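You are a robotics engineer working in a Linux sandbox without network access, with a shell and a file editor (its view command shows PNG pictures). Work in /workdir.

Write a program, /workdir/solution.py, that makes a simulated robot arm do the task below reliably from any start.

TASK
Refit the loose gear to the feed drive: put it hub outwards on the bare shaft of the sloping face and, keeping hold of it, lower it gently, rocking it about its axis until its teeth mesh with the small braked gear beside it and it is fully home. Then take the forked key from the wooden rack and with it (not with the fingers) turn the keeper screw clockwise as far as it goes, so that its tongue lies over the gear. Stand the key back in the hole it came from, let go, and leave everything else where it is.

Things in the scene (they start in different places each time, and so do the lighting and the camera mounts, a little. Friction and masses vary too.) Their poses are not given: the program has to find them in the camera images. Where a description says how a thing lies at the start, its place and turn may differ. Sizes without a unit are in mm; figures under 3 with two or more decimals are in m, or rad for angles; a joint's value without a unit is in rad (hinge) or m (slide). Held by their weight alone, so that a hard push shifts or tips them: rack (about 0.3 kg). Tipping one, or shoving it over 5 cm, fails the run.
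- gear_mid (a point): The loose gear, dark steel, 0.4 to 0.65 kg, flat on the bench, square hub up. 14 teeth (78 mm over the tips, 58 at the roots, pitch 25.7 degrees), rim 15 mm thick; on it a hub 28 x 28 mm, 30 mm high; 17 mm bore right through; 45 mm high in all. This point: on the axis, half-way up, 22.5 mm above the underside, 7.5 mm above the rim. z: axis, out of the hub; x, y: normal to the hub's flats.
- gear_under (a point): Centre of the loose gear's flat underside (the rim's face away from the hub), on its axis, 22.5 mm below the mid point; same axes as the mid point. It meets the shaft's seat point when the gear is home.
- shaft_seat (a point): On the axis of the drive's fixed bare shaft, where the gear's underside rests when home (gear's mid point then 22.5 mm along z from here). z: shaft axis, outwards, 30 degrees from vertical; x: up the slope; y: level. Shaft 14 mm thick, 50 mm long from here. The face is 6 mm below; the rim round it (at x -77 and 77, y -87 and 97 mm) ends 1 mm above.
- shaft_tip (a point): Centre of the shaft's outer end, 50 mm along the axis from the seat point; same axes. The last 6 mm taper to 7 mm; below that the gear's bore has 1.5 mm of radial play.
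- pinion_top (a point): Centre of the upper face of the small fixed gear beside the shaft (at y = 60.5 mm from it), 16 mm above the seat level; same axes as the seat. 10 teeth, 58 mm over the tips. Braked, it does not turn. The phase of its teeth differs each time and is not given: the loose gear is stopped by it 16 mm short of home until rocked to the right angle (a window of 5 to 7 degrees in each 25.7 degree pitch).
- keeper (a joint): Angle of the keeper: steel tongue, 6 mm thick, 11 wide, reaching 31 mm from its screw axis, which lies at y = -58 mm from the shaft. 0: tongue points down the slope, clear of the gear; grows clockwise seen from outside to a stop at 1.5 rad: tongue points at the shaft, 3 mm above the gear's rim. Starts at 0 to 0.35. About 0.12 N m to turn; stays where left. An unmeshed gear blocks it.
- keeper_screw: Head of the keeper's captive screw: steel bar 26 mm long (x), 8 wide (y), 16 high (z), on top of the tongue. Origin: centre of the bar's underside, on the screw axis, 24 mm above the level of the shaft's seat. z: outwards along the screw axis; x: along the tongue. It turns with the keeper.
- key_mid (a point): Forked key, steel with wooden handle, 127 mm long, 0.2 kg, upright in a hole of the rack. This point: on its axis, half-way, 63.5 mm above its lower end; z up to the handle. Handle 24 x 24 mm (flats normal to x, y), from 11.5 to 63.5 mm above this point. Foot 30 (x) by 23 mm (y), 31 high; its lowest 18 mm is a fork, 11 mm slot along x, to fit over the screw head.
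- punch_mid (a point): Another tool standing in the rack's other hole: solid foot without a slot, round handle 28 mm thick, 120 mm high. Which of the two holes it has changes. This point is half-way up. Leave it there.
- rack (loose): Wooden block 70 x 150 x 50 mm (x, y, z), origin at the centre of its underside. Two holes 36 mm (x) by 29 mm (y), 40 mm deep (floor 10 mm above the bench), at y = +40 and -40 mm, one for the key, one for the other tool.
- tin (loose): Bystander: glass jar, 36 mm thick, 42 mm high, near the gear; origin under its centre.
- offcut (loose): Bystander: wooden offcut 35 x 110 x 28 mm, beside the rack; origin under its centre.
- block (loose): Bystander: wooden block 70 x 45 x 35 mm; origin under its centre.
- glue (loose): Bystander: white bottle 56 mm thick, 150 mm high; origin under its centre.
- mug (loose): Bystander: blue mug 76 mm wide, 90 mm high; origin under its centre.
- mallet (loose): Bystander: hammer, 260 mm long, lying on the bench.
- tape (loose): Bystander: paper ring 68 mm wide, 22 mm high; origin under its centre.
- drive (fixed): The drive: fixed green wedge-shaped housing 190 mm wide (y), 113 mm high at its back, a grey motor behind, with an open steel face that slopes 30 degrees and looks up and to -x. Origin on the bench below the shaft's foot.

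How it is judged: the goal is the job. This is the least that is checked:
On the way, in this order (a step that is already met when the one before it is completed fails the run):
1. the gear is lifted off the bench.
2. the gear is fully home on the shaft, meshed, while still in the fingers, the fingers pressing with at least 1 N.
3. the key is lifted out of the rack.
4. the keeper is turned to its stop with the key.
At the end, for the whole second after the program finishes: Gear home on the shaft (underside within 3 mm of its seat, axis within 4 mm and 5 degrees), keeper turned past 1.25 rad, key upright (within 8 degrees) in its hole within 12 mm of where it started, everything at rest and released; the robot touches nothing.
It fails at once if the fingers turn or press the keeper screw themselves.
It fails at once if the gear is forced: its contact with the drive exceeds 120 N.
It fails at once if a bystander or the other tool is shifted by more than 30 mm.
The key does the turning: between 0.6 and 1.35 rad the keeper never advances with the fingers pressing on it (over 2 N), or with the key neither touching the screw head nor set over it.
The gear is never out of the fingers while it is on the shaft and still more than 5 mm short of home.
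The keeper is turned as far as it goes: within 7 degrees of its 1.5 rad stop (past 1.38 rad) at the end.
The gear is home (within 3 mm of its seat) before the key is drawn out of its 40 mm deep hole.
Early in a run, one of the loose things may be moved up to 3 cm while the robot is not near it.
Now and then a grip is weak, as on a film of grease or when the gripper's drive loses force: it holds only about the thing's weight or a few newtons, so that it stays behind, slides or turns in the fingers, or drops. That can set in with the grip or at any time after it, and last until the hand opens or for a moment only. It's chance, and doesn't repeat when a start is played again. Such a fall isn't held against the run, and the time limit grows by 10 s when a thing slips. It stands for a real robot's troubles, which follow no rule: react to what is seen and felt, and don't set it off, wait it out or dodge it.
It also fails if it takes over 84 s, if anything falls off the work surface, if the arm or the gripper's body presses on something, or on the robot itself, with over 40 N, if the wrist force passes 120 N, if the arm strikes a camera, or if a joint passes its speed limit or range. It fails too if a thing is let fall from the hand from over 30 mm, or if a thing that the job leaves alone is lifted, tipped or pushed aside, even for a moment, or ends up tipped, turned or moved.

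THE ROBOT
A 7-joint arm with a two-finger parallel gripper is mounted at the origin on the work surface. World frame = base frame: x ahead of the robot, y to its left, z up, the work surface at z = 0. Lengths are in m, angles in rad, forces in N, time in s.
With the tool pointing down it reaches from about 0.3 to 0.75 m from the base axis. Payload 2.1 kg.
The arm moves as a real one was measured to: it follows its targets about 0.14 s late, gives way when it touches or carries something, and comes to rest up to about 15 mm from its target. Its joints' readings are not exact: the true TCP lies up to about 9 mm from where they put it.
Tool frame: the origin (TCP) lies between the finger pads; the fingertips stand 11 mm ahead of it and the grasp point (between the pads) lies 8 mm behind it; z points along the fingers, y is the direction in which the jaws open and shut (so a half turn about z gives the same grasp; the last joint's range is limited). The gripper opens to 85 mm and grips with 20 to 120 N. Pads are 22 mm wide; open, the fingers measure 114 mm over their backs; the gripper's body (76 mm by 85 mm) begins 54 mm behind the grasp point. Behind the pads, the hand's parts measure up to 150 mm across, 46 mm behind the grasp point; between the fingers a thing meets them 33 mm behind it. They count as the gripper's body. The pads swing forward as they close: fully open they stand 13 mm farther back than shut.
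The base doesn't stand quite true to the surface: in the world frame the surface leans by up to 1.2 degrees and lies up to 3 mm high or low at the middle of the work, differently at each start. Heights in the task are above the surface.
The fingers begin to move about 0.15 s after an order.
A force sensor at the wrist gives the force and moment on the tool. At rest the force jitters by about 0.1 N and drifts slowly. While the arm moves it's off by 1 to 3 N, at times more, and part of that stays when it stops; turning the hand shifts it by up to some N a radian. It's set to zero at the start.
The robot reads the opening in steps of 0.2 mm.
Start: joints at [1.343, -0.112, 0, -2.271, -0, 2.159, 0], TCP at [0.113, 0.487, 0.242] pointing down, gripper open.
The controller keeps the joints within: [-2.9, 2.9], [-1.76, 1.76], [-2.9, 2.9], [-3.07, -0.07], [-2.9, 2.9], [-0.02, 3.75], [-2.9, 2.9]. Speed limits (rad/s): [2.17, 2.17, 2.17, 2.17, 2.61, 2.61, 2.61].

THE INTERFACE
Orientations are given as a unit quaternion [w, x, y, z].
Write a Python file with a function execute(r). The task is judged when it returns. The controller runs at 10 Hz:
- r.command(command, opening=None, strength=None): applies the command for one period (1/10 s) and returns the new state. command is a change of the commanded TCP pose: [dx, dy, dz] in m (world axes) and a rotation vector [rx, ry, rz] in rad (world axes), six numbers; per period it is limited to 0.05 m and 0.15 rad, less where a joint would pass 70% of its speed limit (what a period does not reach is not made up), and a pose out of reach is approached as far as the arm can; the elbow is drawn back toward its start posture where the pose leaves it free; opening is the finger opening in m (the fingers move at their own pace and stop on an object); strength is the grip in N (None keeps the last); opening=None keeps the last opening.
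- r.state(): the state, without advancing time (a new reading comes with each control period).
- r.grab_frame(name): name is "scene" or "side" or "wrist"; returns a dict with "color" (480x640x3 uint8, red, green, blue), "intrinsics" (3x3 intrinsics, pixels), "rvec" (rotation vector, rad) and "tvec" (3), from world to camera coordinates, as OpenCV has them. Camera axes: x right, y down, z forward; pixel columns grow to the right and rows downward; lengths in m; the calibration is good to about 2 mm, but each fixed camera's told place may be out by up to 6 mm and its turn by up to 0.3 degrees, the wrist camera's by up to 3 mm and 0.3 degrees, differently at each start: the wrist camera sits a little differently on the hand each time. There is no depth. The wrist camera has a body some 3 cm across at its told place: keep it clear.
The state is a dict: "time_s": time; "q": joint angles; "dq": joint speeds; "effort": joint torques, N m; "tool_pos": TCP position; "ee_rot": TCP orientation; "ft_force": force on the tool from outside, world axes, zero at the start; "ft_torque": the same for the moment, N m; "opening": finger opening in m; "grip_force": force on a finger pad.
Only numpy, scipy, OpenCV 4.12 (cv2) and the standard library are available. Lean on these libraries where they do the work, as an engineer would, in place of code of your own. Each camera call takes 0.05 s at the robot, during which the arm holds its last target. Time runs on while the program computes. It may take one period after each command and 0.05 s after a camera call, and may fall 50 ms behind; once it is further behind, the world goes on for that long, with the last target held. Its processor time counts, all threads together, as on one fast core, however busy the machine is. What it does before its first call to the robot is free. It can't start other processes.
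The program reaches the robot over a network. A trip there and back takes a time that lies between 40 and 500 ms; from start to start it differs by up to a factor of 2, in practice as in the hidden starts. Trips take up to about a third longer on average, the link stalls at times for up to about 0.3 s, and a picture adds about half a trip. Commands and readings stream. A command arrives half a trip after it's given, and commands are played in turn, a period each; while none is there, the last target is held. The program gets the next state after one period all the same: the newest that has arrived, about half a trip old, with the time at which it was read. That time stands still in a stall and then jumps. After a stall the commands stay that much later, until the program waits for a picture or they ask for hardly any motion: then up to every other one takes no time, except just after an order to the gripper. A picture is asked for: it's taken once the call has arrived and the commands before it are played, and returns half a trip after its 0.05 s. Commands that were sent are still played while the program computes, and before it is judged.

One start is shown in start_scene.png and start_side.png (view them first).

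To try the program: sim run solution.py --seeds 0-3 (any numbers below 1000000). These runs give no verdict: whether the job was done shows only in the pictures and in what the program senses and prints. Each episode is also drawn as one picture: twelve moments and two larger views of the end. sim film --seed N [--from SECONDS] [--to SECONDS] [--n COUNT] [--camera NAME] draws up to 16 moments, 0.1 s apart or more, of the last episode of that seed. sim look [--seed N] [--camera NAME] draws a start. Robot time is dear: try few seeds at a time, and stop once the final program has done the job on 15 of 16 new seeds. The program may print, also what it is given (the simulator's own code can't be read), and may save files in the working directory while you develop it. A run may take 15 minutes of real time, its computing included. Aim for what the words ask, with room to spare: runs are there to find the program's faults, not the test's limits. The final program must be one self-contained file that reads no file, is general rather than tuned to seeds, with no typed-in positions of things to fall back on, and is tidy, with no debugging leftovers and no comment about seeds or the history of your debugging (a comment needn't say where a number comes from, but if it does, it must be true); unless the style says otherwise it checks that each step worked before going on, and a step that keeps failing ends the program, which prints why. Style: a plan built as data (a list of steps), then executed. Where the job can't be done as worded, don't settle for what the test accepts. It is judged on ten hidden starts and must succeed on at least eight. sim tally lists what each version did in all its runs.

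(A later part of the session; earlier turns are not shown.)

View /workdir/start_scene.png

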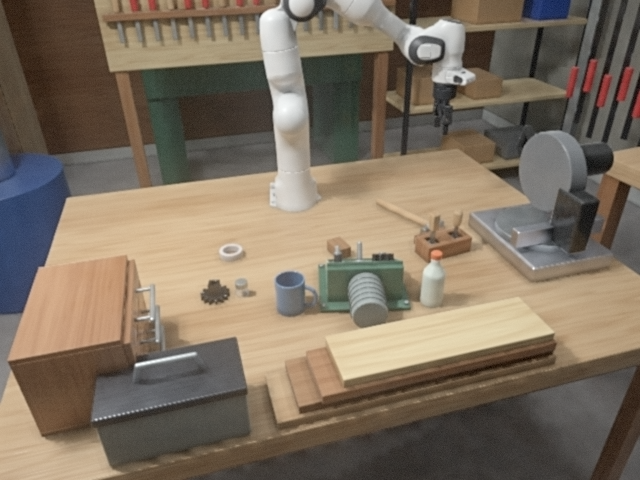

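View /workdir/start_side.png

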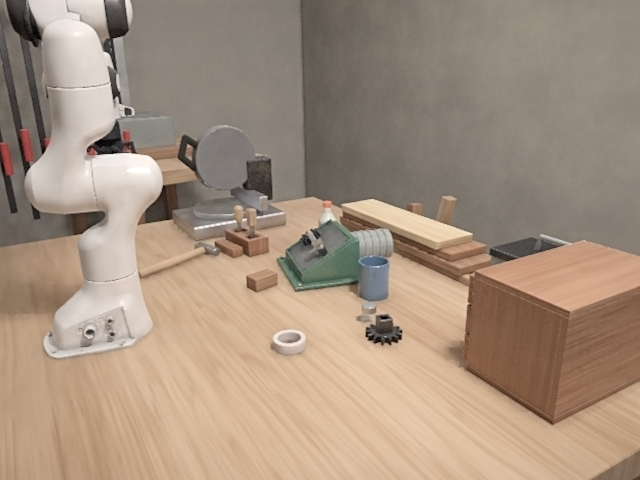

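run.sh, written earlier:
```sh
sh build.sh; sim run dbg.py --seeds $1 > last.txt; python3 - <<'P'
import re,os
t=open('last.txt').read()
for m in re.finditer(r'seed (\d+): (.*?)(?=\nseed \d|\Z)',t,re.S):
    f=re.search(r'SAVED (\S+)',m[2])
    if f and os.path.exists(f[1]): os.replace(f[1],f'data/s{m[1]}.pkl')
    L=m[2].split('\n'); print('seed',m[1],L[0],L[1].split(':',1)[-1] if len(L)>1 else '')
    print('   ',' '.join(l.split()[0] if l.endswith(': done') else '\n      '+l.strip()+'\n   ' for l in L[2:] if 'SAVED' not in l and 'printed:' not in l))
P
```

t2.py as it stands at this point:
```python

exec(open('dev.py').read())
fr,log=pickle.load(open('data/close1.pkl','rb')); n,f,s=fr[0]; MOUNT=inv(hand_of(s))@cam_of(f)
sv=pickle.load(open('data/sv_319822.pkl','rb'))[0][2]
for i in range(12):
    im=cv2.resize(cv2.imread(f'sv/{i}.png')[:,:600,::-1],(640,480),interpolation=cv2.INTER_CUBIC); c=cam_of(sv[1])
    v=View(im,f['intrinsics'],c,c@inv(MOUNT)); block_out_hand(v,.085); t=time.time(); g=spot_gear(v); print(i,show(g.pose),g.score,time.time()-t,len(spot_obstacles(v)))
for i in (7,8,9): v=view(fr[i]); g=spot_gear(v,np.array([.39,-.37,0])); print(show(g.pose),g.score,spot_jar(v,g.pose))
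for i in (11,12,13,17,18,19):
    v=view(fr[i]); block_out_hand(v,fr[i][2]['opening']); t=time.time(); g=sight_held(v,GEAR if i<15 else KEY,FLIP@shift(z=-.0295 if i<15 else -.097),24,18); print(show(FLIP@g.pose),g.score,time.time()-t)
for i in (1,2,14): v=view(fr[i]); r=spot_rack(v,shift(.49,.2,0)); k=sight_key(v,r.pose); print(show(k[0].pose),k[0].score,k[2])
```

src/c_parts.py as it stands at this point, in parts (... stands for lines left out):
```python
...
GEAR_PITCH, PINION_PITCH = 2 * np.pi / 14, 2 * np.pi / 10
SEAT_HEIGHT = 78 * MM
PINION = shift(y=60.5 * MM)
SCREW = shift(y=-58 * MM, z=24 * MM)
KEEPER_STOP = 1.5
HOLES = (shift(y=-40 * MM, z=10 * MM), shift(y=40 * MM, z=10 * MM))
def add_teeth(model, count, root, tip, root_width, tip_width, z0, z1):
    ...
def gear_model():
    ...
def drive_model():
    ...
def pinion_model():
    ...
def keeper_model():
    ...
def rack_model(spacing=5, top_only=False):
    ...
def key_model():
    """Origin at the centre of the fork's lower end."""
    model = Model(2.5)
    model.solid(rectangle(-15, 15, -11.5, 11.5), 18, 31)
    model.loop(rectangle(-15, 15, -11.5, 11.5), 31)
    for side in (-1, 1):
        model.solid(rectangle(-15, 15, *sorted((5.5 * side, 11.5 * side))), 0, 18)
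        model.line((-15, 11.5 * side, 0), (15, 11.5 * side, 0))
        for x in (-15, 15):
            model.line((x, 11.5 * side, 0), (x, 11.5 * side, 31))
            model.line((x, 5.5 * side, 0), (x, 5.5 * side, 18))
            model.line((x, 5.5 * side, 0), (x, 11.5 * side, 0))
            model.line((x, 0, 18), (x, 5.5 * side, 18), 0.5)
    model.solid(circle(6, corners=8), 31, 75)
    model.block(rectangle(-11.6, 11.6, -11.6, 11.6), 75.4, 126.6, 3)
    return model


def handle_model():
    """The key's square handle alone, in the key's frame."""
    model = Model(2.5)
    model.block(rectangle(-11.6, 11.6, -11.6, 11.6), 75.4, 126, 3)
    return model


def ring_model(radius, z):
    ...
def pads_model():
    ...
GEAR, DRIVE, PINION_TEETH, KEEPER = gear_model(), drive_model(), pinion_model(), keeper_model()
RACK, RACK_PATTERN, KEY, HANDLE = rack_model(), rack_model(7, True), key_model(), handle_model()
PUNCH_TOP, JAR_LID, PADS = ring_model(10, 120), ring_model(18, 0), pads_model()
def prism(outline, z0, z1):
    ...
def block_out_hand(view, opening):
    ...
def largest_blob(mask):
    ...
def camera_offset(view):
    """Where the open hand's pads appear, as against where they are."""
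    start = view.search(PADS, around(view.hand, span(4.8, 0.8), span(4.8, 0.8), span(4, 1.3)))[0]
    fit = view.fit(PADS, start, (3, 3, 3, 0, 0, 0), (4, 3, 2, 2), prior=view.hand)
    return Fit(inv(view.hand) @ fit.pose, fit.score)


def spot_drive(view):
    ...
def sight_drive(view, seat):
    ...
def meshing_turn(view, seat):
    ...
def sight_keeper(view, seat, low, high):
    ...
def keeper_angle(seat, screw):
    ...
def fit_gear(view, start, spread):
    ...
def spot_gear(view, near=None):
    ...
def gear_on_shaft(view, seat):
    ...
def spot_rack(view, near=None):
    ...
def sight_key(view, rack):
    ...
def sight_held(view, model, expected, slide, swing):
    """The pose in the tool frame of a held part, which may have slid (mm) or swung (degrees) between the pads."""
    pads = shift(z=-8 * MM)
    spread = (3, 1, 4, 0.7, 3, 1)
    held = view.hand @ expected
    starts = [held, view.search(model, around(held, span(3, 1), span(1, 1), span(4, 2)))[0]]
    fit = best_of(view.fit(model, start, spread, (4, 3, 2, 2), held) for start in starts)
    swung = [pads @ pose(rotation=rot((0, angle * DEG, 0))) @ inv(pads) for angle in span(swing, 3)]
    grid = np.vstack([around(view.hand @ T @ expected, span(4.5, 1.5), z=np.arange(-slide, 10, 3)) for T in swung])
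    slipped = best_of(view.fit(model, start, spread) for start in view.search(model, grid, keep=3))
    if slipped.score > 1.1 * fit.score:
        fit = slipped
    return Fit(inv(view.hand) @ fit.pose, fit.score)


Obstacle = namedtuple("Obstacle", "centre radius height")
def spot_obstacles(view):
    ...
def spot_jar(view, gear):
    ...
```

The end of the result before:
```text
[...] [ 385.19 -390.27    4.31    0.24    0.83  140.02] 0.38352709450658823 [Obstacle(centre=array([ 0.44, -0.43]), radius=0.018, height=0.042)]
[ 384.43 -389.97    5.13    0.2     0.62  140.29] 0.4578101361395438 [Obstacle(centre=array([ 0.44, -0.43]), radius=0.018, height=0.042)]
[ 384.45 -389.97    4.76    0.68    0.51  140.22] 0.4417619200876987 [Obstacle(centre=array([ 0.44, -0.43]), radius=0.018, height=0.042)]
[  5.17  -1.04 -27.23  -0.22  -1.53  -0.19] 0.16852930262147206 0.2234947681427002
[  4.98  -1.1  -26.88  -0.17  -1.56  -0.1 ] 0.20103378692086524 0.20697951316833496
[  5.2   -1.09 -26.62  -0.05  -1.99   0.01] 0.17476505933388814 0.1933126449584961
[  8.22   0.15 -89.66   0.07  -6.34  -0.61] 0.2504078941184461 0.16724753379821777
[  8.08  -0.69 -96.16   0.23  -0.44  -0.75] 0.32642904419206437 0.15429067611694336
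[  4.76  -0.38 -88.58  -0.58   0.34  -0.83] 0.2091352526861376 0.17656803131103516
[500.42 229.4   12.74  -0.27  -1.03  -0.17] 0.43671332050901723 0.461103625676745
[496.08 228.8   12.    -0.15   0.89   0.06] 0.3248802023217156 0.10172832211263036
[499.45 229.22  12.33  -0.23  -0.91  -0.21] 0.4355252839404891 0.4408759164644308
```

```bash
cd /workdir; cat > t2.py <<'E'
exec(open('dev.py').read())
fr,log=pickle.load(open('data/close1.pkl','rb')); ims=[]
for i in (12,13,17,18,19):
    v=view(fr[i]); block_out_hand(v,fr[i][2]['opening']); M=GEAR if i<15 else KEY; g=sight_held(v,M,FLIP@(shift(.004,0,-.028) if i<15 else shift(.006,0,-.095)),24,18); print(show(FLIP@g.pose),g.score)
    ims.append(draw(v,[(M,v.hand@g.pose)],2.7,(660,660),.6))
v=view(fr[2]);r=spot_rack(v,shift(.49,.2,0)); k=sight_key(v,r.pose); ims.append(draw(v,[(HANDLE,k[0].pose),(PUNCH_TOP,r.pose@HOLES[0]),(HANDLE,r.pose@HOLES[0])],2.7,(660,660),.6))
tile(ims,3)
E
python3 t2.py
```

View /workdir/m.png

```text
[  4.97  -1.11 -27.11  -0.22  -1.34  -0.17] 0.2043832658752567
[  5.68  -0.69 -27.22   0.18  -2.13   0.33] 0.18441140679029683
[  8.03  -0.13 -98.24   0.33   0.89  -0.8 ] 0.2948368800541602
[  6.79  -0.92 -95.13   0.25   1.3   -0.81] 0.3257961826151183
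[  3.63  -0.52 -83.4   -0.32  -0.81  -0.76] 0.2230146457025341
```

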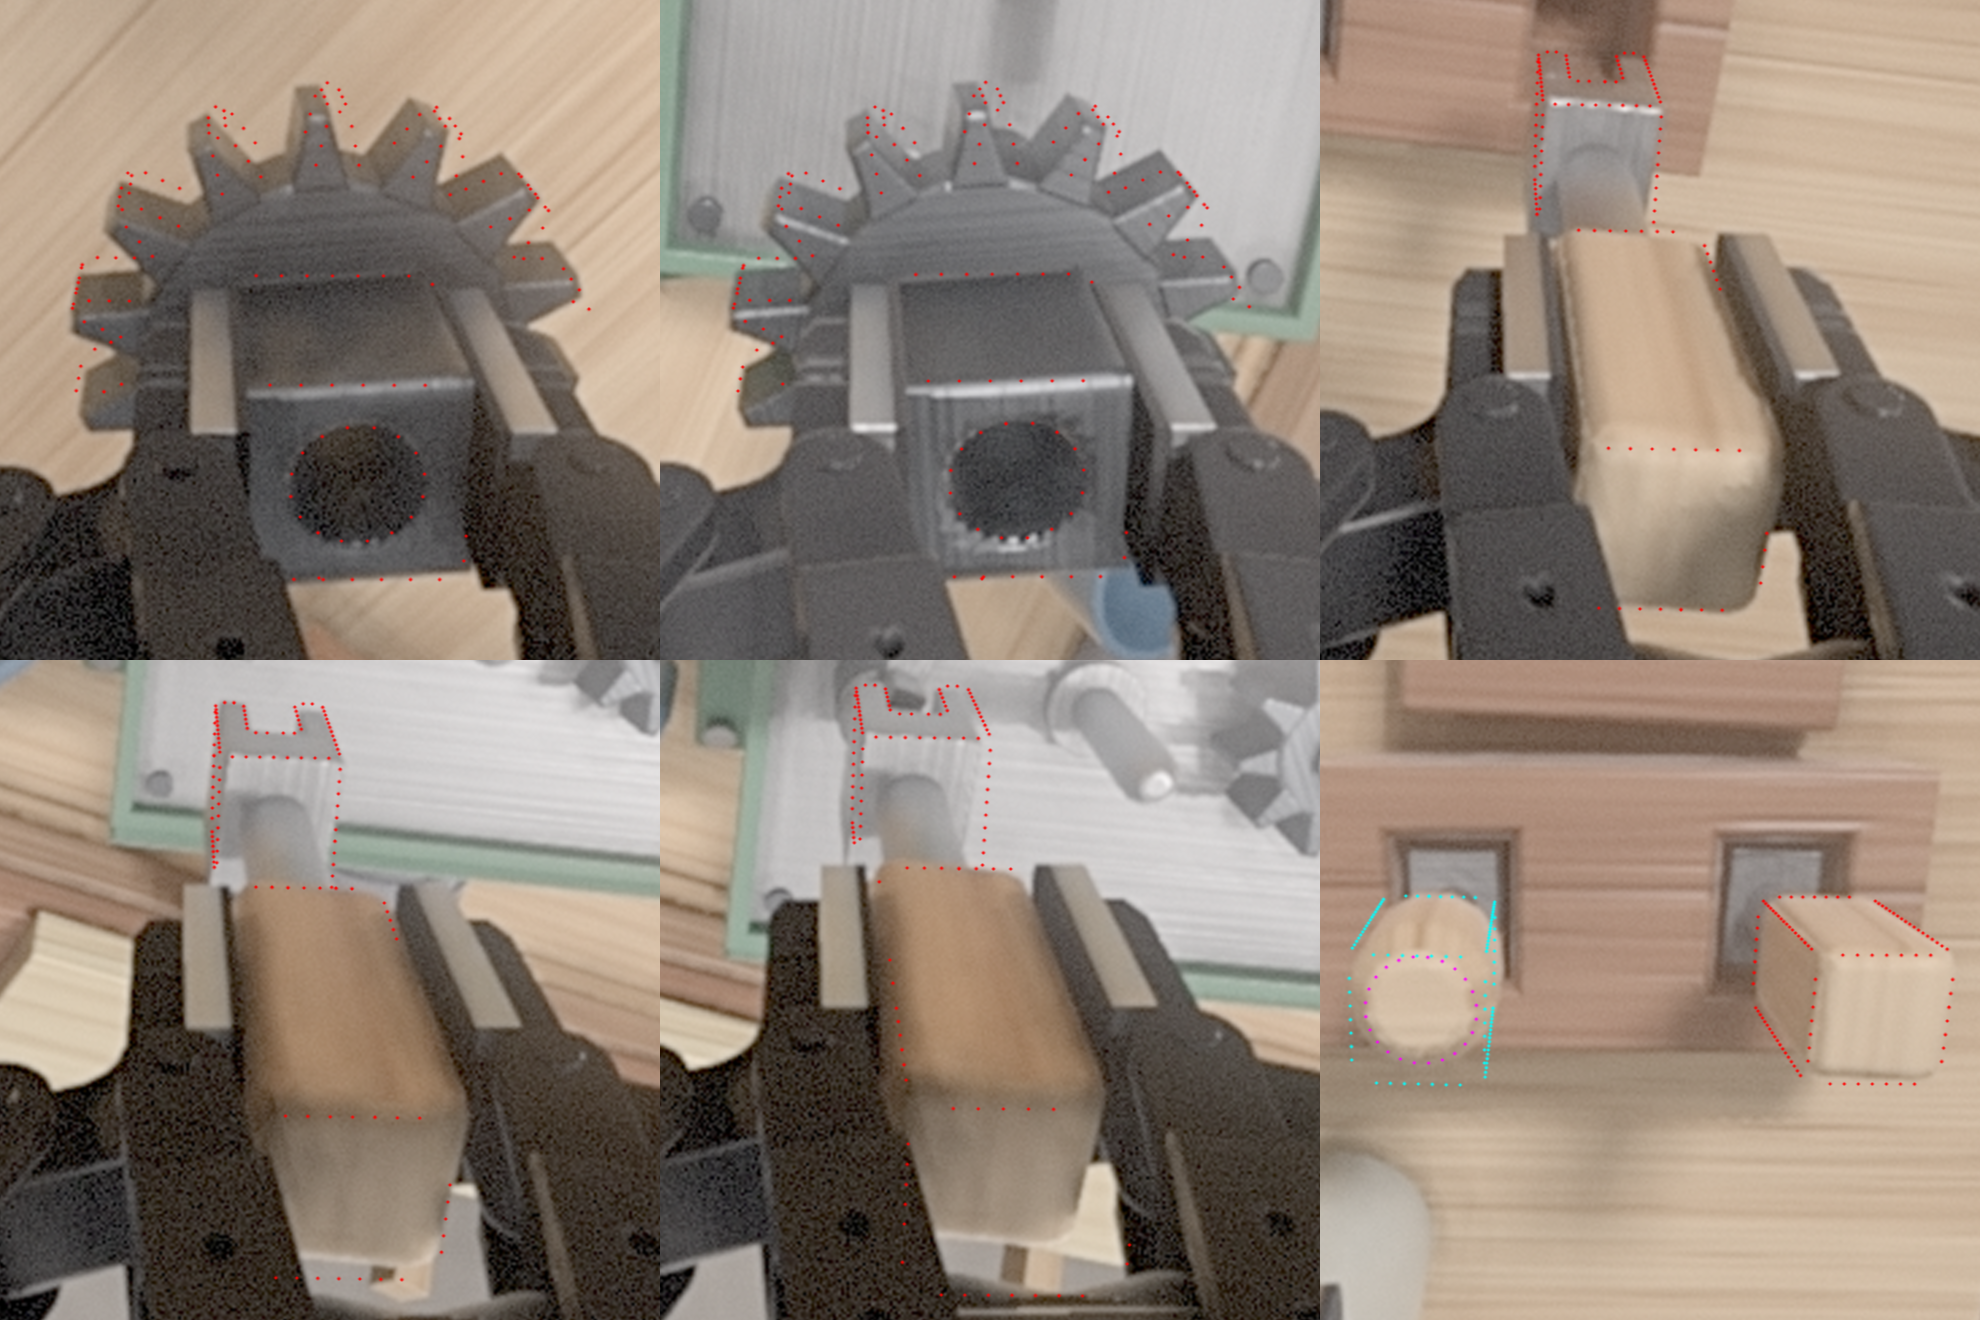

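```bash
cd /workdir; python3 - <<'E'
s=open('src/c_parts.py').read()
a=s.index("    pads = shift(z=-8"); b=s.index("    return Fit(inv(view.hand) @ fit.pose, fit.score)\n\n\nObst")
s=s[:a]+'''    held = view.hand @ expected
    starts = [held, view.search(model, around(held, span(2.4, 0.8), span(1.6, 0.8), turn=span(4.5, 1.5)))[0]]
    fit = best_of(view.fit(model, start, (1.2, 1, 0.8, 0.4, 0.6, 1.5), (3, 3, 2, 2), held) for start in starts)
    steady = inv(view.hand) @ fit.pose
    pads = shift(z=-8 * MM)
    swung = [pads @ pose(rotation=rot((0, angle * DEG, 0))) @ inv(pads) for angle in span(swing, 3)]
    grid = np.vstack([around(view.hand @ T @ steady, span(4.5, 1.5), z=np.arange(-slide, 10, 3)) for T in swung])
    slipped = best_of(view.fit(model, start, (3, 1, 3, 0.5, 3, 2)) for start in view.search(model, grid, keep=3))
    if slipped.score > 1.15 * fit.score + 0.03:
        fit = slipped
'''+s[b:]
s=s.replace("rectangle(-11.6, 11.6, -11.6, 11.6), 75.4, 126.6","rectangle(-11.3, 11.3, -11.3, 11.3), 75.7, 126").replace("rectangle(-11.6, 11.6, -11.6, 11.6), 75.4, 126,","rectangle(-11.3, 11.3, -11.3, 11.3), 75.7, 126,")
open('src/c_parts.py','w').write(s)
E
python3 t2.py; sh run.sh 1; python3 rep.py 1 full
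```

View /workdir/m.png

```text
[  4.8   -1.2  -27.58  -0.35  -0.84   4.21] 0.490635888471821
[  4.81  -1.28 -27.62  -0.31  -0.72   4.24] 0.42830718771686105
[  7.47  -0.12 -95.07  -0.31   0.06  -1.29] 0.2778838684840792
[  7.31  -1.2  -94.95  -0.04   0.25  -2.27] 0.37958132816775814
[  7.07  -1.44 -94.78  -0.12   0.17  -3.95] 0.27908231118829646
seed 1 ran (46.18 s, 3.15 s of it while the program computed)  {'wrist_N': 14.38, 'joint_speed': 0.54}
    2.9 6.3 9.2 10.2 13.2 16.4 18.0 20.8 23.8 25.5 28.9 31.1 35.1 35.9 39.7 42.8 44.6
survey seat [573.2 -88.1 79.0 4.1 -29.9 18.5] 0.467 #1
survey gear [388.5 -386.1 -3.3 -0.5 -0.2 140.8] 0.249 #1
survey rack [496.7 190.2 2.6 0.8 -0.0 179.2] 0.441 #1
gear [385.5 -388.8 3.4 0.8 0.5 140.2] 0.354 #2
hold gear [-1.1 -0.1 -30.7 1.0 -0.1 -179.6] [0.1 0.0 -30.8 0.0 0.0 180.0] 0.501 #3
weight 4.879 F[-0.4  0.7 -5.7] q[-0.63  0.28 -0.15 -2.22  0.06  2.49 -0.13] o26.3 g100
hold gear [-1.1 -0.0 -30.5 1.1 -0.2 -179.7] [-1.1 -0.1 -30.7 1.0 -0.1 -179.6] 0.508 #4
drive [570.8 -91.7 82.3 4.6 -29.3 18.3] 0.509 #4
lower 13.933 [-17.7 -0.0 72.8 0.5 0.7 3.3] 0.067 0 F[-0.7  0.2 -6. ] q[-0.23 -0.04  0.04 -2.51  0.86  2.82 -1.2 ] o26.3 g101
lower 14.033 [-6.5 3.2 72.3 0.3 0.3 1.5] 0.063 0 F[-1.5 -0.8 -6.5] q[-0.23 -0.05  0.02 -2.53  0.87  2.82 -1.2 ] o26.3 g101
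lower 14.125 [-0.8 4.8 71.7 0.3 0.1 0.5] 0.059 0 F[-2.1 -0.9 -6.8] q[-0.23 -0.05  0.02 -2.54  0.88  2.82 -1.2 ] o26.3 g101
lower 14.242 [-0.7 3.3 69.7 0.1 0.3 0.1] 0.056 0 F[-0.8 -0.2 -5.2] q[-0.22 -0.04  0.01 -2.53  0.9   2.82 -1.21] o26.3 g101
lower 14.333 [-1.1 1.0 66.7 0.0 0.3 0.1] 0.052 0 F[-1.2 -0.  -5.6] q[-0.21 -0.04  0.01 -2.53  0.91  2.83 -1.21] o26.3 g101
lower 14.433 [-1.3 -1.0 62.9 -0.0 0.3 0.1] 0.049 0 F[-0.9  0.5 -6.3] q[-0.21 -0.03  0.01 -2.53  0.93  2.83 -1.22] o26.3 g101
lower 14.533 [-1.1 -2.3 58.9 -0.1 0.2 0.1] 0.045 0 F[-0.9  0.7 -6.4] q[-0.2  -0.01  0.01 -2.52  0.94  2.84 -1.23] o26.3 g101
lower 14.642 [-0.8 -2.6 54.7 -0.1 0.1 0.1] 0.042 0 F[-0.7  0.7 -5.6] q[-0.19 -0.    0.01 -2.52  0.95  2.85 -1.24] o26.3 g101
lower 14.733 [-0.4 -2.0 51.4 -0.0 0.0 0.0] 0.038 0 F[-0.9  0.2 -5.8] q[-0.19  0.01  0.01 -2.51  0.96  2.85 -1.25] o26.3 g101
lower 14.842 [0.0 -0.8 47.8 -0.0 0.0 0.0] 0.035 0 F[-0.6  0.5 -5.8] q[-0.19  0.02  0.01 -2.51  0.97  2.86 -1.26] o26.3 g101
lower 14.942 [0.2 0.2 44.4 0.0 0.0 -0.0] 0.031 0 F[-1.3 -0.2 -6.2] q[-0.19  0.04  0.01 -2.5   0.99  2.86 -1.27] o26.3 g101
lower 15.033 [0.2 0.5 41.2 0.0 0.0 -0.0] 0.028 0 F[-0.6 -0.7 -6.1] q[-0.19  0.05  0.01 -2.49  1.    2.86 -1.28] o26.3 g101
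lower 15.142 [-0.0 0.3 37.3 0.0 0.0 -0.0] 0.024 0 F[-0.9 -0.5 -5.7] q[-0.18  0.06  0.02 -2.48  1.02  2.87 -1.29] o26.3 g101
lower 15.225 [-0.2 -0.2 34.3 0.0 0.0 0.0] 0.021 0 F[-0.8  0.1 -6.7] q[-0.18  0.07  0.02 -2.48  1.03  2.87 -1.3 ] o26.3 g101
lower 15.333 [-0.4 -0.7 30.5 -0.0 0.0 0.0] 0.017 0 F[-0.7 -0.2 -6.4] q[-0.18  0.08  0.02 -2.47  1.04  2.88 -1.31] o26.3 g101
lower 15.433 [-0.4 -0.9 26.9 -0.0 0.0 0.0] 0.014 0 F[-0.8 -0.2 -5.4] q[-0.18  0.09  0.03 -2.47  1.05  2.88 -1.32] o26.3 g101
lower 15.525 [-0.4 -1.1 23.7 0.0 0.0 0.1] 0.010 0 F[-1.   0.3 -6. ] q[-0.18  0.1   0.03 -2.46  1.07  2.89 -1.33] o26.3 g101
lower 15.625 [-0.4 -1.2 20.2 0.0 0.0 0.4] 0.007 0 F[-1.5 -0.1 -6.3] q[-0.18  0.11  0.03 -2.45  1.08  2.89 -1.35] o26.3 g101
lower 15.733 [-0.4 -1.3 16.4 0.1 -0.0 1.3] 0.003 0 F[-1.   0.5 -6.6] q[-0.18  0.13  0.04 -2.45  1.09  2.9  -1.37] o26.3 g101
lower 15.825 [-0.3 -1.3 13.4 0.1 -0.0 1.4] -0.000 0 F[-1.   0.  -6.6] q[-0.18  0.14  0.04 -2.44  1.1   2.9  -1.39] o26.3 g101
lower 15.942 [-0.2 -1.3 9.7 0.1 -0.1 0.7] -0.004 0 F[-0.4 -0.4 -6. ] q[-0.18  0.15  0.04 -2.43  1.11  2.91 -1.38] o26.3 g101
lower 16.033 [-0.2 -1.3 6.6 0.2 -0.1 -0.3] -0.007 0 F[-1.5 -0.6 -5.9] q[-0.18  0.16  0.05 -2.43  1.12  2.91 -1.38] o26.3 g101
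lower 16.142 [-0.2 -1.2 2.9 0.2 -0.1 -1.0] -0.011 0 F[-1.3 -1.  -6.4] q[-0.18  0.17  0.05 -2.42  1.14  2.92 -1.37] o26.3 g101
lower 16.242 [-0.1 -1.2 -0.6 0.3 -0.1 -0.4] -0.011 0 F[-1.1  0.2 -6.2] q[-0.18  0.18  0.06 -2.41  1.15  2.92 -1.39] o26.3 g101
lower 16.342 [-0.8 -0.3 -1.2 0.5 0.1 -0.1] -0.011 0 F[-7.4 -0.8  0.9] q[-0.19  0.18  0.06 -2.41  1.16  2.93 -1.41] o26.3 g102
home [-1.7 0.1 -1.5 0.9 0.9 -8.9] 0.448 #5
rack [495.0 190.7 0.9 0.1 0.7 -0.4] 0.518 #6
key [-0.2 39.6 9.9 -0.2 0.1 1.3] 0.483 0.428
hold key [0.8 0.2 -96.9 0.1 -0.1 -0.3] [0.7 0.0 -96.2 0.0 0.0 0.0] 0.403 #7
weight 2.110 F[-0.7  0.1 -2.1] q[ 0.34  0.1   0.09 -2.15 -0.01  2.24  0.42] o23.1 g97
hold key [1.4 0.1 -97.0 -0.1 -0.2 -0.0] [0.8 0.2 -96.9 0.1 -0.1 -0.3] 0.446 #8
drive [572.4 -91.9 81.3 5.0 -28.5 18.8] 0.550 #8
keeper [-1.0 -0.4 -0.0 -0.0 0.0 160.5] 0.467 0.340
lower 29.483 [16.4 1.9 42.0 -0.4 -1.0 4.4] 0.033 0 F[-0.7  0.3 -1.6] q[ 0.09 -0.13 -0.46 -2.45  0.61  2.66 -0.95] o23.1 g96
lower 29.583 [8.8 -0.7 39.9 -0.4 -0.6 2.1] 0.029 0 F[ 0.2 -0.4 -3.1] q[ 0.07 -0.13 -0.45 -2.46  0.62  2.66 -0.93] o23.1 g96
lower 29.675 [4.8 -2.3 38.4 -0.3 -0.5 1.0] 0.026 0 F[-1.   0.4 -2.9] q[ 0.06 -0.12 -0.44 -2.47  0.63  2.66 -0.92] o23.1 g96
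lower 29.775 [4.0 -2.5 36.6 -0.2 -0.5 0.4] 0.022 0 F[-1.7 -0.1 -2. ] q[ 0.05 -0.12 -0.44 -2.47  0.64  2.67 -0.92] o23.1 g96
lower 29.883 [3.7 -1.4 33.3 -0.1 -0.6 0.2] 0.019 0 F[-0.6  0.  -2.2] q[ 0.04 -0.11 -0.42 -2.47  0.66  2.67 -0.93] o23.1 g96
lower 29.975 [3.4 -0.3 29.9 -0.1 -0.5 0.1] 0.015 0 F[-0.8  0.5 -2. ] q[ 0.04 -0.1  -0.41 -2.46  0.67  2.67 -0.94] o23.1 g96
lower 30.075 [2.6 0.5 25.9 -0.1 -0.4 0.0] 0.012 0 F[-0.6  0.  -1.6] q[ 0.03 -0.09 -0.4  -2.46  0.69  2.68 -0.95] o23.1 g96
lower 30.183 [1.6 0.8 21.8 -0.1 -0.2 -0.0] 0.008 0 F[-1.   0.7 -2.3] q[ 0.02 -0.08 -0.39 -2.46  0.7   2.68 -0.96] o23.1 g96
lower 30.275 [1.1 0.7 18.5 -0.1 -0.2 -0.0] 0.005 0 F[-0.6  0.4 -2.3] q[ 0.01 -0.07 -0.38 -2.46  0.71  2.68 -0.97] o23.1 g96
lower 30.375 [0.9 0.2 15.0 -0.1 -0.1 -0.0] 0.001 0 F[-0.3  0.4 -1.9] q[ 0.   -0.06 -0.37 -2.45  0.73  2.69 -0.98] o23.1 g96
lower 30.483 [0.7 -0.1 11.3 -0.1 -0.1 -0.0] -0.002 0 F[-0.3  0.6 -2. ] q[-0.01 -0.04 -0.35 -2.45  0.75  2.69 -0.99] o23.1 g96
lower 30.575 [0.6 -0.3 8.1 -0.0 -0.1 -0.0] -0.006 0 F[-0.1 -0.  -2.4] q[-0.01 -0.03 -0.34 -2.44  0.76  2.69 -1.  ] o23.1 g96
lower 30.683 [0.5 -0.2 4.3 -0.0 -0.1 -0.0] -0.009 0 F[-0.7  0.5 -1.9] q[-0.02 -0.02 -0.33 -2.44  0.77  2.7  -1.01] o23.1 g96
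lower 30.775 [0.4 -0.2 1.1 -0.0 -0.1 -0.0] -0.011 0 F[-1.7  0.3 -2. ] q[-0.03 -0.01 -0.32 -2.44  0.79  2.7  -1.02] o23.1 g96
lower 30.875 [2.0 -0.7 -0.5 -0.1 -0.3 -0.0] -0.011 0 F[-1.   0.6 -1.3] q[-0.04 -0.01 -0.31 -2.43  0.8   2.7  -1.03] o23.1 g97
lower 30.983 [3.7 -0.5 -0.7 0.0 -0.5 0.0] -0.011 0 F[-4.  -0.6  2.8] q[-0.05 -0.01 -0.29 -2.43  0.81  2.7  -1.04] o23.1 g97
turn 31.183 [3.9 -0.6 -0.7 0.0 -0.6 0.0] 0 0.006 F[-4.7  0.   3. ] q[-0.07 -0.   -0.27 -2.43  0.81  2.7  -1.04] o23.1 g97
turn 31.275 [4.1 -0.6 -0.6 0.0 -0.6 -0.0] 0 -0.006 F[-2.4  0.1 -0.1] q[-0.08 -0.   -0.26 -2.43  0.81  2.7  -1.04] o23.1 g97
turn 31.375 [4.2 -0.4 -0.2 -0.0 -0.3 -0.9] 0 0.004 F[-0.7  0.1 -1.5] q[-0.09 -0.   -0.26 -2.43  0.8   2.7  -1.01] o23.1 g97
turn 31.475 [5.2 0.1 0.0 -0.0 -0.3 -2.7] 0 0.003 F[-0.5  0.3 -1.9] q[-0.1  -0.   -0.25 -2.42  0.79  2.7  -0.97] o23.1 g97
turn 31.575 [5.6 -0.1 0.2 -0.0 -0.3 -5.4] 0 0.078 F[-0.1 -0.3 -2.9] q[-0.11 -0.   -0.24 -2.42  0.79  2.7  -0.93] o23.1 g96
turn 31.675 [5.5 -0.4 0.3 -0.0 -0.3 -8.8] 0 0.137 F[ 0.8 -0.9 -5.1] q[-0.11 -0.   -0.23 -2.42  0.79  2.7  -0.87] o23.1 g96
turn 31.783 [5.4 -0.9 0.4 -0.0 -0.3 -13.4] 0 0.154 F[ 0.6 -1.3 -3.8] q[-0.12 -0.   -0.22 -2.42  0.79  2.7  -0.79] o23.1 g96
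turn 31.883 [5.3 -1.4 0.5 -0.1 -0.3 -18.4] 0 0.144 F[ 0.5 -1.2 -4.2] q[-0.13 -0.   -0.22 -2.42  0.79  2.7  -0.7 ] o23.1 g96
turn 31.967 [5.2 -1.9 0.6 -0.1 -0.3 -23.0] 0 0.138 F[-0.3 -0.5 -4.7] q[-0.14 -0.   -0.21 -2.42  0.79  2.7  -0.62] o23.1 g96
turn 32.075 [5.1 -2.6 0.7 -0.1 -0.3 -29.2] 0 0.136 F[-1.1 -1.1 -5.8] q[-0.15 -0.   -0.2  -2.42  0.79  2.7  -0.51] o23.1 g96
turn 32.167 [4.9 -3.1 0.9 -0.2 -0.3 -34.7] 0 0.129 F[-1.3 -1.5 -4.8] q[-0.15 -0.   -0.2  -2.42  0.79  2.7  -0.42] o23.1 g97
turn 32.267 [4.5 -3.7 0.9 -0.2 -0.3 -40.7] 0 0.124 F[-2.1 -1.3 -4.5] q[-0.16 -0.   -0.19 -2.42  0.79  2.7  -0.31] o23.1 g96
turn 32.383 [3.9 -4.2 0.9 -0.2 -0.3 -47.6] 0 0.124 F[-1.  -0.9 -5.6] q[-0.17 -0.   -0.18 -2.42  0.79  2.7  -0.2 ] o23.1 g96
turn 32.483 [3.4 -4.6 0.9 -0.2 -0.2 -53.2] 0 0.114 F[-2.4 -1.1 -5.4] q[-0.18 -0.   -0.18 -2.42  0.79  2.7  -0.1 ] o23.1 g96
turn 32.567 [3.0 -5.0 0.9 -0.3 -0.2 -57.6] 0 0.113 F[-1.8 -1.6 -4.7] q[-0.18 -0.   -0.17 -2.42  0.79  2.7  -0.02] o23.1 g97
turn 32.667 [2.6 -5.3 0.9 -0.3 -0.2 -62.3] 0 0.100 F[-2.5 -1.2 -4. ] q[-0.19 -0.   -0.17 -2.43  0.79  2.7   0.06] o23.1 g97
turn 32.783 [2.2 -5.6 0.9 -0.3 -0.2 -66.9] 0 0.104 F[-3.6 -0.6 -2.6] q[-0.19 -0.   -0.16 -2.43  0.79  2.7   0.14] o23.1 g97
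turn 32.867 [1.9 -5.7 0.9 -0.3 -0.2 -69.4] 0 0.095 F[-3.7 -0.8 -1.9] q[-0.2  -0.   -0.16 -2.43  0.79  2.7   0.18] o23.1 g97
turn 32.967 [1.7 -5.8 0.9 -0.3 -0.2 -71.6] 1 0.090 F[-4.4 -0.7 -1.6] q[-0.2  -0.   -0.15 -2.43  0.79  2.7   0.22] o23.1 g97
turn 33.083 [1.5 -5.9 0.8 -0.3 -0.2 -73.0] 1 0.084 F[-4.7 -1.  -1.9] q[-0.21 -0.   -0.15 -2.43  0.79  2.7   0.24] o23.1 g97
turn 33.175 [1.5 -5.9 0.8 -0.3 -0.2 -73.8] 1 0.098 F[-4.5 -0.6 -1.9] q[-0.21 -0.   -0.14 -2.43  0.79  2.7   0.26] o23.1 g97
turn 33.267 [1.4 -6.0 0.8 -0.3 -0.2 -74.5] 1 0.101 F[-4.  -0.7 -1.6] q[-0.21 -0.   -0.14 -2.43  0.79  2.7   0.27] o23.1 g97
turn 33.367 [1.3 -6.0 0.8 -0.4 -0.2 -75.2] 1 0.096 F[-4.6 -0.8 -2. ] q[-0.22 -0.   -0.14 -2.43  0.79  2.7   0.28] o23.1 g97
turn 33.483 [1.2 -6.0 0.8 -0.4 -0.2 -76.1] 1 0.085 F[-4.9 -0.6 -2. ] q[-0.22 -0.   -0.13 -2.43  0.79  2.7   0.3 ] o23.1 g97
turn 33.583 [1.1 -6.0 0.8 -0.4 -0.2 -76.8] 1 0.082 F[-5.1 -0.5 -1.8] q[-0.23 -0.   -0.13 -2.43  0.79  2.7   0.31] o23.1 g97
turn 33.683 [1.1 -6.1 0.8 -0.4 -0.2 -77.5] 1 0.086 F[-4.6 -0.4 -1.8] q[-0.23 -0.   -0.13 -2.43  0.79  2.7   0.32] o23.1 g97
turn 33.775 [1.0 -6.1 0.8 -0.4 -0.2 -78.1] 1 0.105 F[-4.2 -0.5 -2.1] q[-0.23 -0.   -0.12 -2.43  0.79  2.7   0.33] o23.1 g97
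turn 33.883 [0.9 -6.1 0.7 -0.4 -0.2 -78.8] 1 0.241 F[-4.7 -0.9 -2.1] q[-0.23 -0.   -0.12 -2.43  0.79  2.7   0.34] o23.1 g96
turn 33.975 [0.9 -6.1 0.7 -0.4 -0.2 -79.2] 1 0.346 F[-4.3 -1.2 -2.4] q[-0.24 -0.   -0.12 -2.43  0.79  2.7   0.35] o23.1 g96
turn 34.075 [0.8 -6.2 0.7 -0.4 -0.2 -79.7] 1 0.424 F[-4.3 -1.2 -2.1] q[-0.24 -0.   -0.12 -2.43  0.79  2.7   0.36] o23.1 g96
turn 34.175 [0.8 -6.2 0.7 -0.4 -0.2 -80.2] 1 0.537 F[-4.5 -1.  -2.2] q[-0.24 -0.   -0.11 -2.43  0.79  2.7   0.37] o23.1 g96
hold key [0.9 0.1 -97.2 0.0 0.1 -0.6] [1.4 0.1 -97.0 -0.1 -0.2 -0.0] 0.439 #9
keeper [-1.3 0.2 0.0 0.0 -0.0 90.9] 0.612 1.556 #9
hold key [1.0 0.3 -97.6 0.2 0.1 -0.6] [0.9 0.1 -97.2 0.0 0.1 -0.6] 0.398 #10
rack [495.8 190.6 1.8 -0.2 -0.1 -0.6] 0.511 #10
lower 40.383 [8.8 -0.1 75.1 0.2 0.1 -0.1] 0.058 0 F[-0.5  0.4 -1. ] q[ 0.22  0.12  0.21 -2.15 -0.04  2.27  0.46] o23.1 g99
lower 40.475 [3.4 0.5 69.4 0.0 -0.0 0.0] 0.055 0 F[-1.   0.  -2.5] q[ 0.23  0.11  0.21 -2.18 -0.04  2.29  0.47] o23.1 g99
lower 40.592 [-0.9 0.7 64.9 -0.0 0.0 0.3] 0.051 0 F[-0.6  0.3 -2.6] q[ 0.24  0.11  0.2  -2.19 -0.04  2.3   0.47] o23.1 g99
lower 40.683 [-1.4 0.1 62.9 -0.0 -0.1 0.3] 0.048 0 F[-0.6 -0.  -1.8] q[ 0.25  0.11  0.19 -2.2  -0.04  2.31  0.47] o23.1 g99
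lower 40.783 [-0.9 -0.7 60.8 -0.0 -0.2 0.2] 0.044 0 F[-0.5  0.8 -1.5] q[ 0.26  0.11  0.19 -2.2  -0.04  2.32  0.47] o23.1 g99
lower 40.892 [-0.5 -1.4 57.8 0.0 -0.2 0.1] 0.041 0 F[-0.6  0.8 -1.6] q[ 0.26  0.12  0.18 -2.2  -0.04  2.32  0.47] o23.1 g99
lower 40.983 [-0.2 -1.7 54.6 -0.0 -0.2 0.0] 0.038 0 F[-0.5  0.  -1. ] q[ 0.27  0.12  0.17 -2.21 -0.04  2.33  0.47] o23.1 g99
lower 41.083 [-0.1 -1.7 50.9 -0.0 -0.2 -0.0] 0.034 0 F[-0.4  0.1 -1.3] q[ 0.27  0.13  0.16 -2.21 -0.04  2.34  0.47] o23.1 g99
lower 41.192 [-0.0 -1.3 46.8 -0.0 -0.1 -0.1] 0.031 0 F[-0.2  0.  -1.7] q[ 0.28  0.14  0.16 -2.21 -0.04  2.35  0.47] o23.1 g99
lower 41.267 [-0.1 -0.9 44.0 -0.0 -0.1 -0.0] 0.027 0 F[-0.5  0.5 -1.3] q[ 0.29  0.14  0.15 -2.21 -0.04  2.35  0.47] o23.1 g99
lower 41.383 [-0.1 -0.3 39.9 -0.0 -0.1 0.0] 0.024 0 F[-1.   0.1 -0.8] q[ 0.29  0.15  0.15 -2.21 -0.04  2.36  0.47] o23.1 g99
lower 41.458 [-0.0 -0.1 37.3 -0.0 -0.0 0.0] 0.020 0 F[-1.  -0.1 -0.4] q[ 0.3   0.16  0.14 -2.21 -0.04  2.37  0.47] o23.1 g99
lower 41.575 [0.0 -0.0 33.3 0.0 -0.0 0.0] 0.017 0 F[-0.7 -0.2 -1.2] q[ 0.3   0.16  0.14 -2.21 -0.04  2.38  0.47] o23.1 g99
lower 41.683 [0.0 -0.1 29.5 0.0 -0.0 -0.0] 0.013 0 F[-1.2  0.4 -1.8] q[ 0.31  0.17  0.13 -2.22 -0.04  2.39  0.47] o23.1 g99
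lower 41.792 [0.0 -0.1 25.8 0.0 -0.0 -0.0] 0.010 0 F[-0.8 -0.1 -0.9] q[ 0.31  0.18  0.13 -2.22 -0.04  2.39  0.47] o23.1 g99
lower 41.883 [0.1 -0.2 22.7 -0.0 -0.0 -0.0] 0.006 0 F[-0.5 -0.5 -1.6] q[ 0.32  0.18  0.12 -2.22 -0.04  2.4   0.47] o23.1 g99
lower 41.983 [0.1 -0.3 19.3 -0.0 -0.0 -0.0] 0.003 0 F[-0.2  0.5 -1.6] q[ 0.32  0.19  0.12 -2.22 -0.04  2.41  0.47] o23.1 g99
lower 42.083 [0.0 -0.3 15.8 -0.0 -0.0 -0.0] -0.001 0 F[-1.  -0.2 -1.5] q[ 0.33  0.19  0.11 -2.22 -0.04  2.42  0.47] o23.1 g99
lower 42.192 [0.0 -0.3 12.0 -0.0 -0.0 -0.0] -0.004 0 F[-0.7 -0.  -1.2] q[ 0.33  0.2   0.11 -2.23 -0.05  2.43  0.47] o23.1 g99
lower 42.292 [0.0 -0.3 8.5 -0.0 -0.0 -0.0] -0.008 0 F[-0.5 -0.4 -1. ] q[ 0.34  0.21  0.1  -2.23 -0.05  2.43  0.47] o23.1 g99
lower 42.392 [0.0 -0.3 5.0 -0.0 -0.0 -0.0] -0.011 0 F[-0.8  0.2 -1.6] q[ 0.34  0.21  0.1  -2.23 -0.05  2.44  0.47] o23.1 g99
lower 42.492 [-0.0 -0.3 1.5 -0.0 -0.0 -0.0] -0.011 0 F[-0.4 -0.2 -1.9] q[ 0.34  0.22  0.1  -2.23 -0.05  2.45  0.47] o23.1 g99
lower 42.583 [-0.0 -0.3 -1.7 -0.0 -0.0 -0.0] -0.011 0 F[-0.9  0.8 -1.5] q[ 0.35  0.23  0.09 -2.23 -0.05  2.46  0.47] o23.1 g99
lower 42.683 [1.4 0.1 -1.9 0.0 -0.2 -0.0] -0.011 0 F[-1.2  0.1  1.5] q[ 0.35  0.23  0.09 -2.23 -0.05  2.46  0.47] o23.1 g100
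end [2.5 -1.2 0.3 -0.3 -0.7 0.4] 0.597 0.587 #11
```

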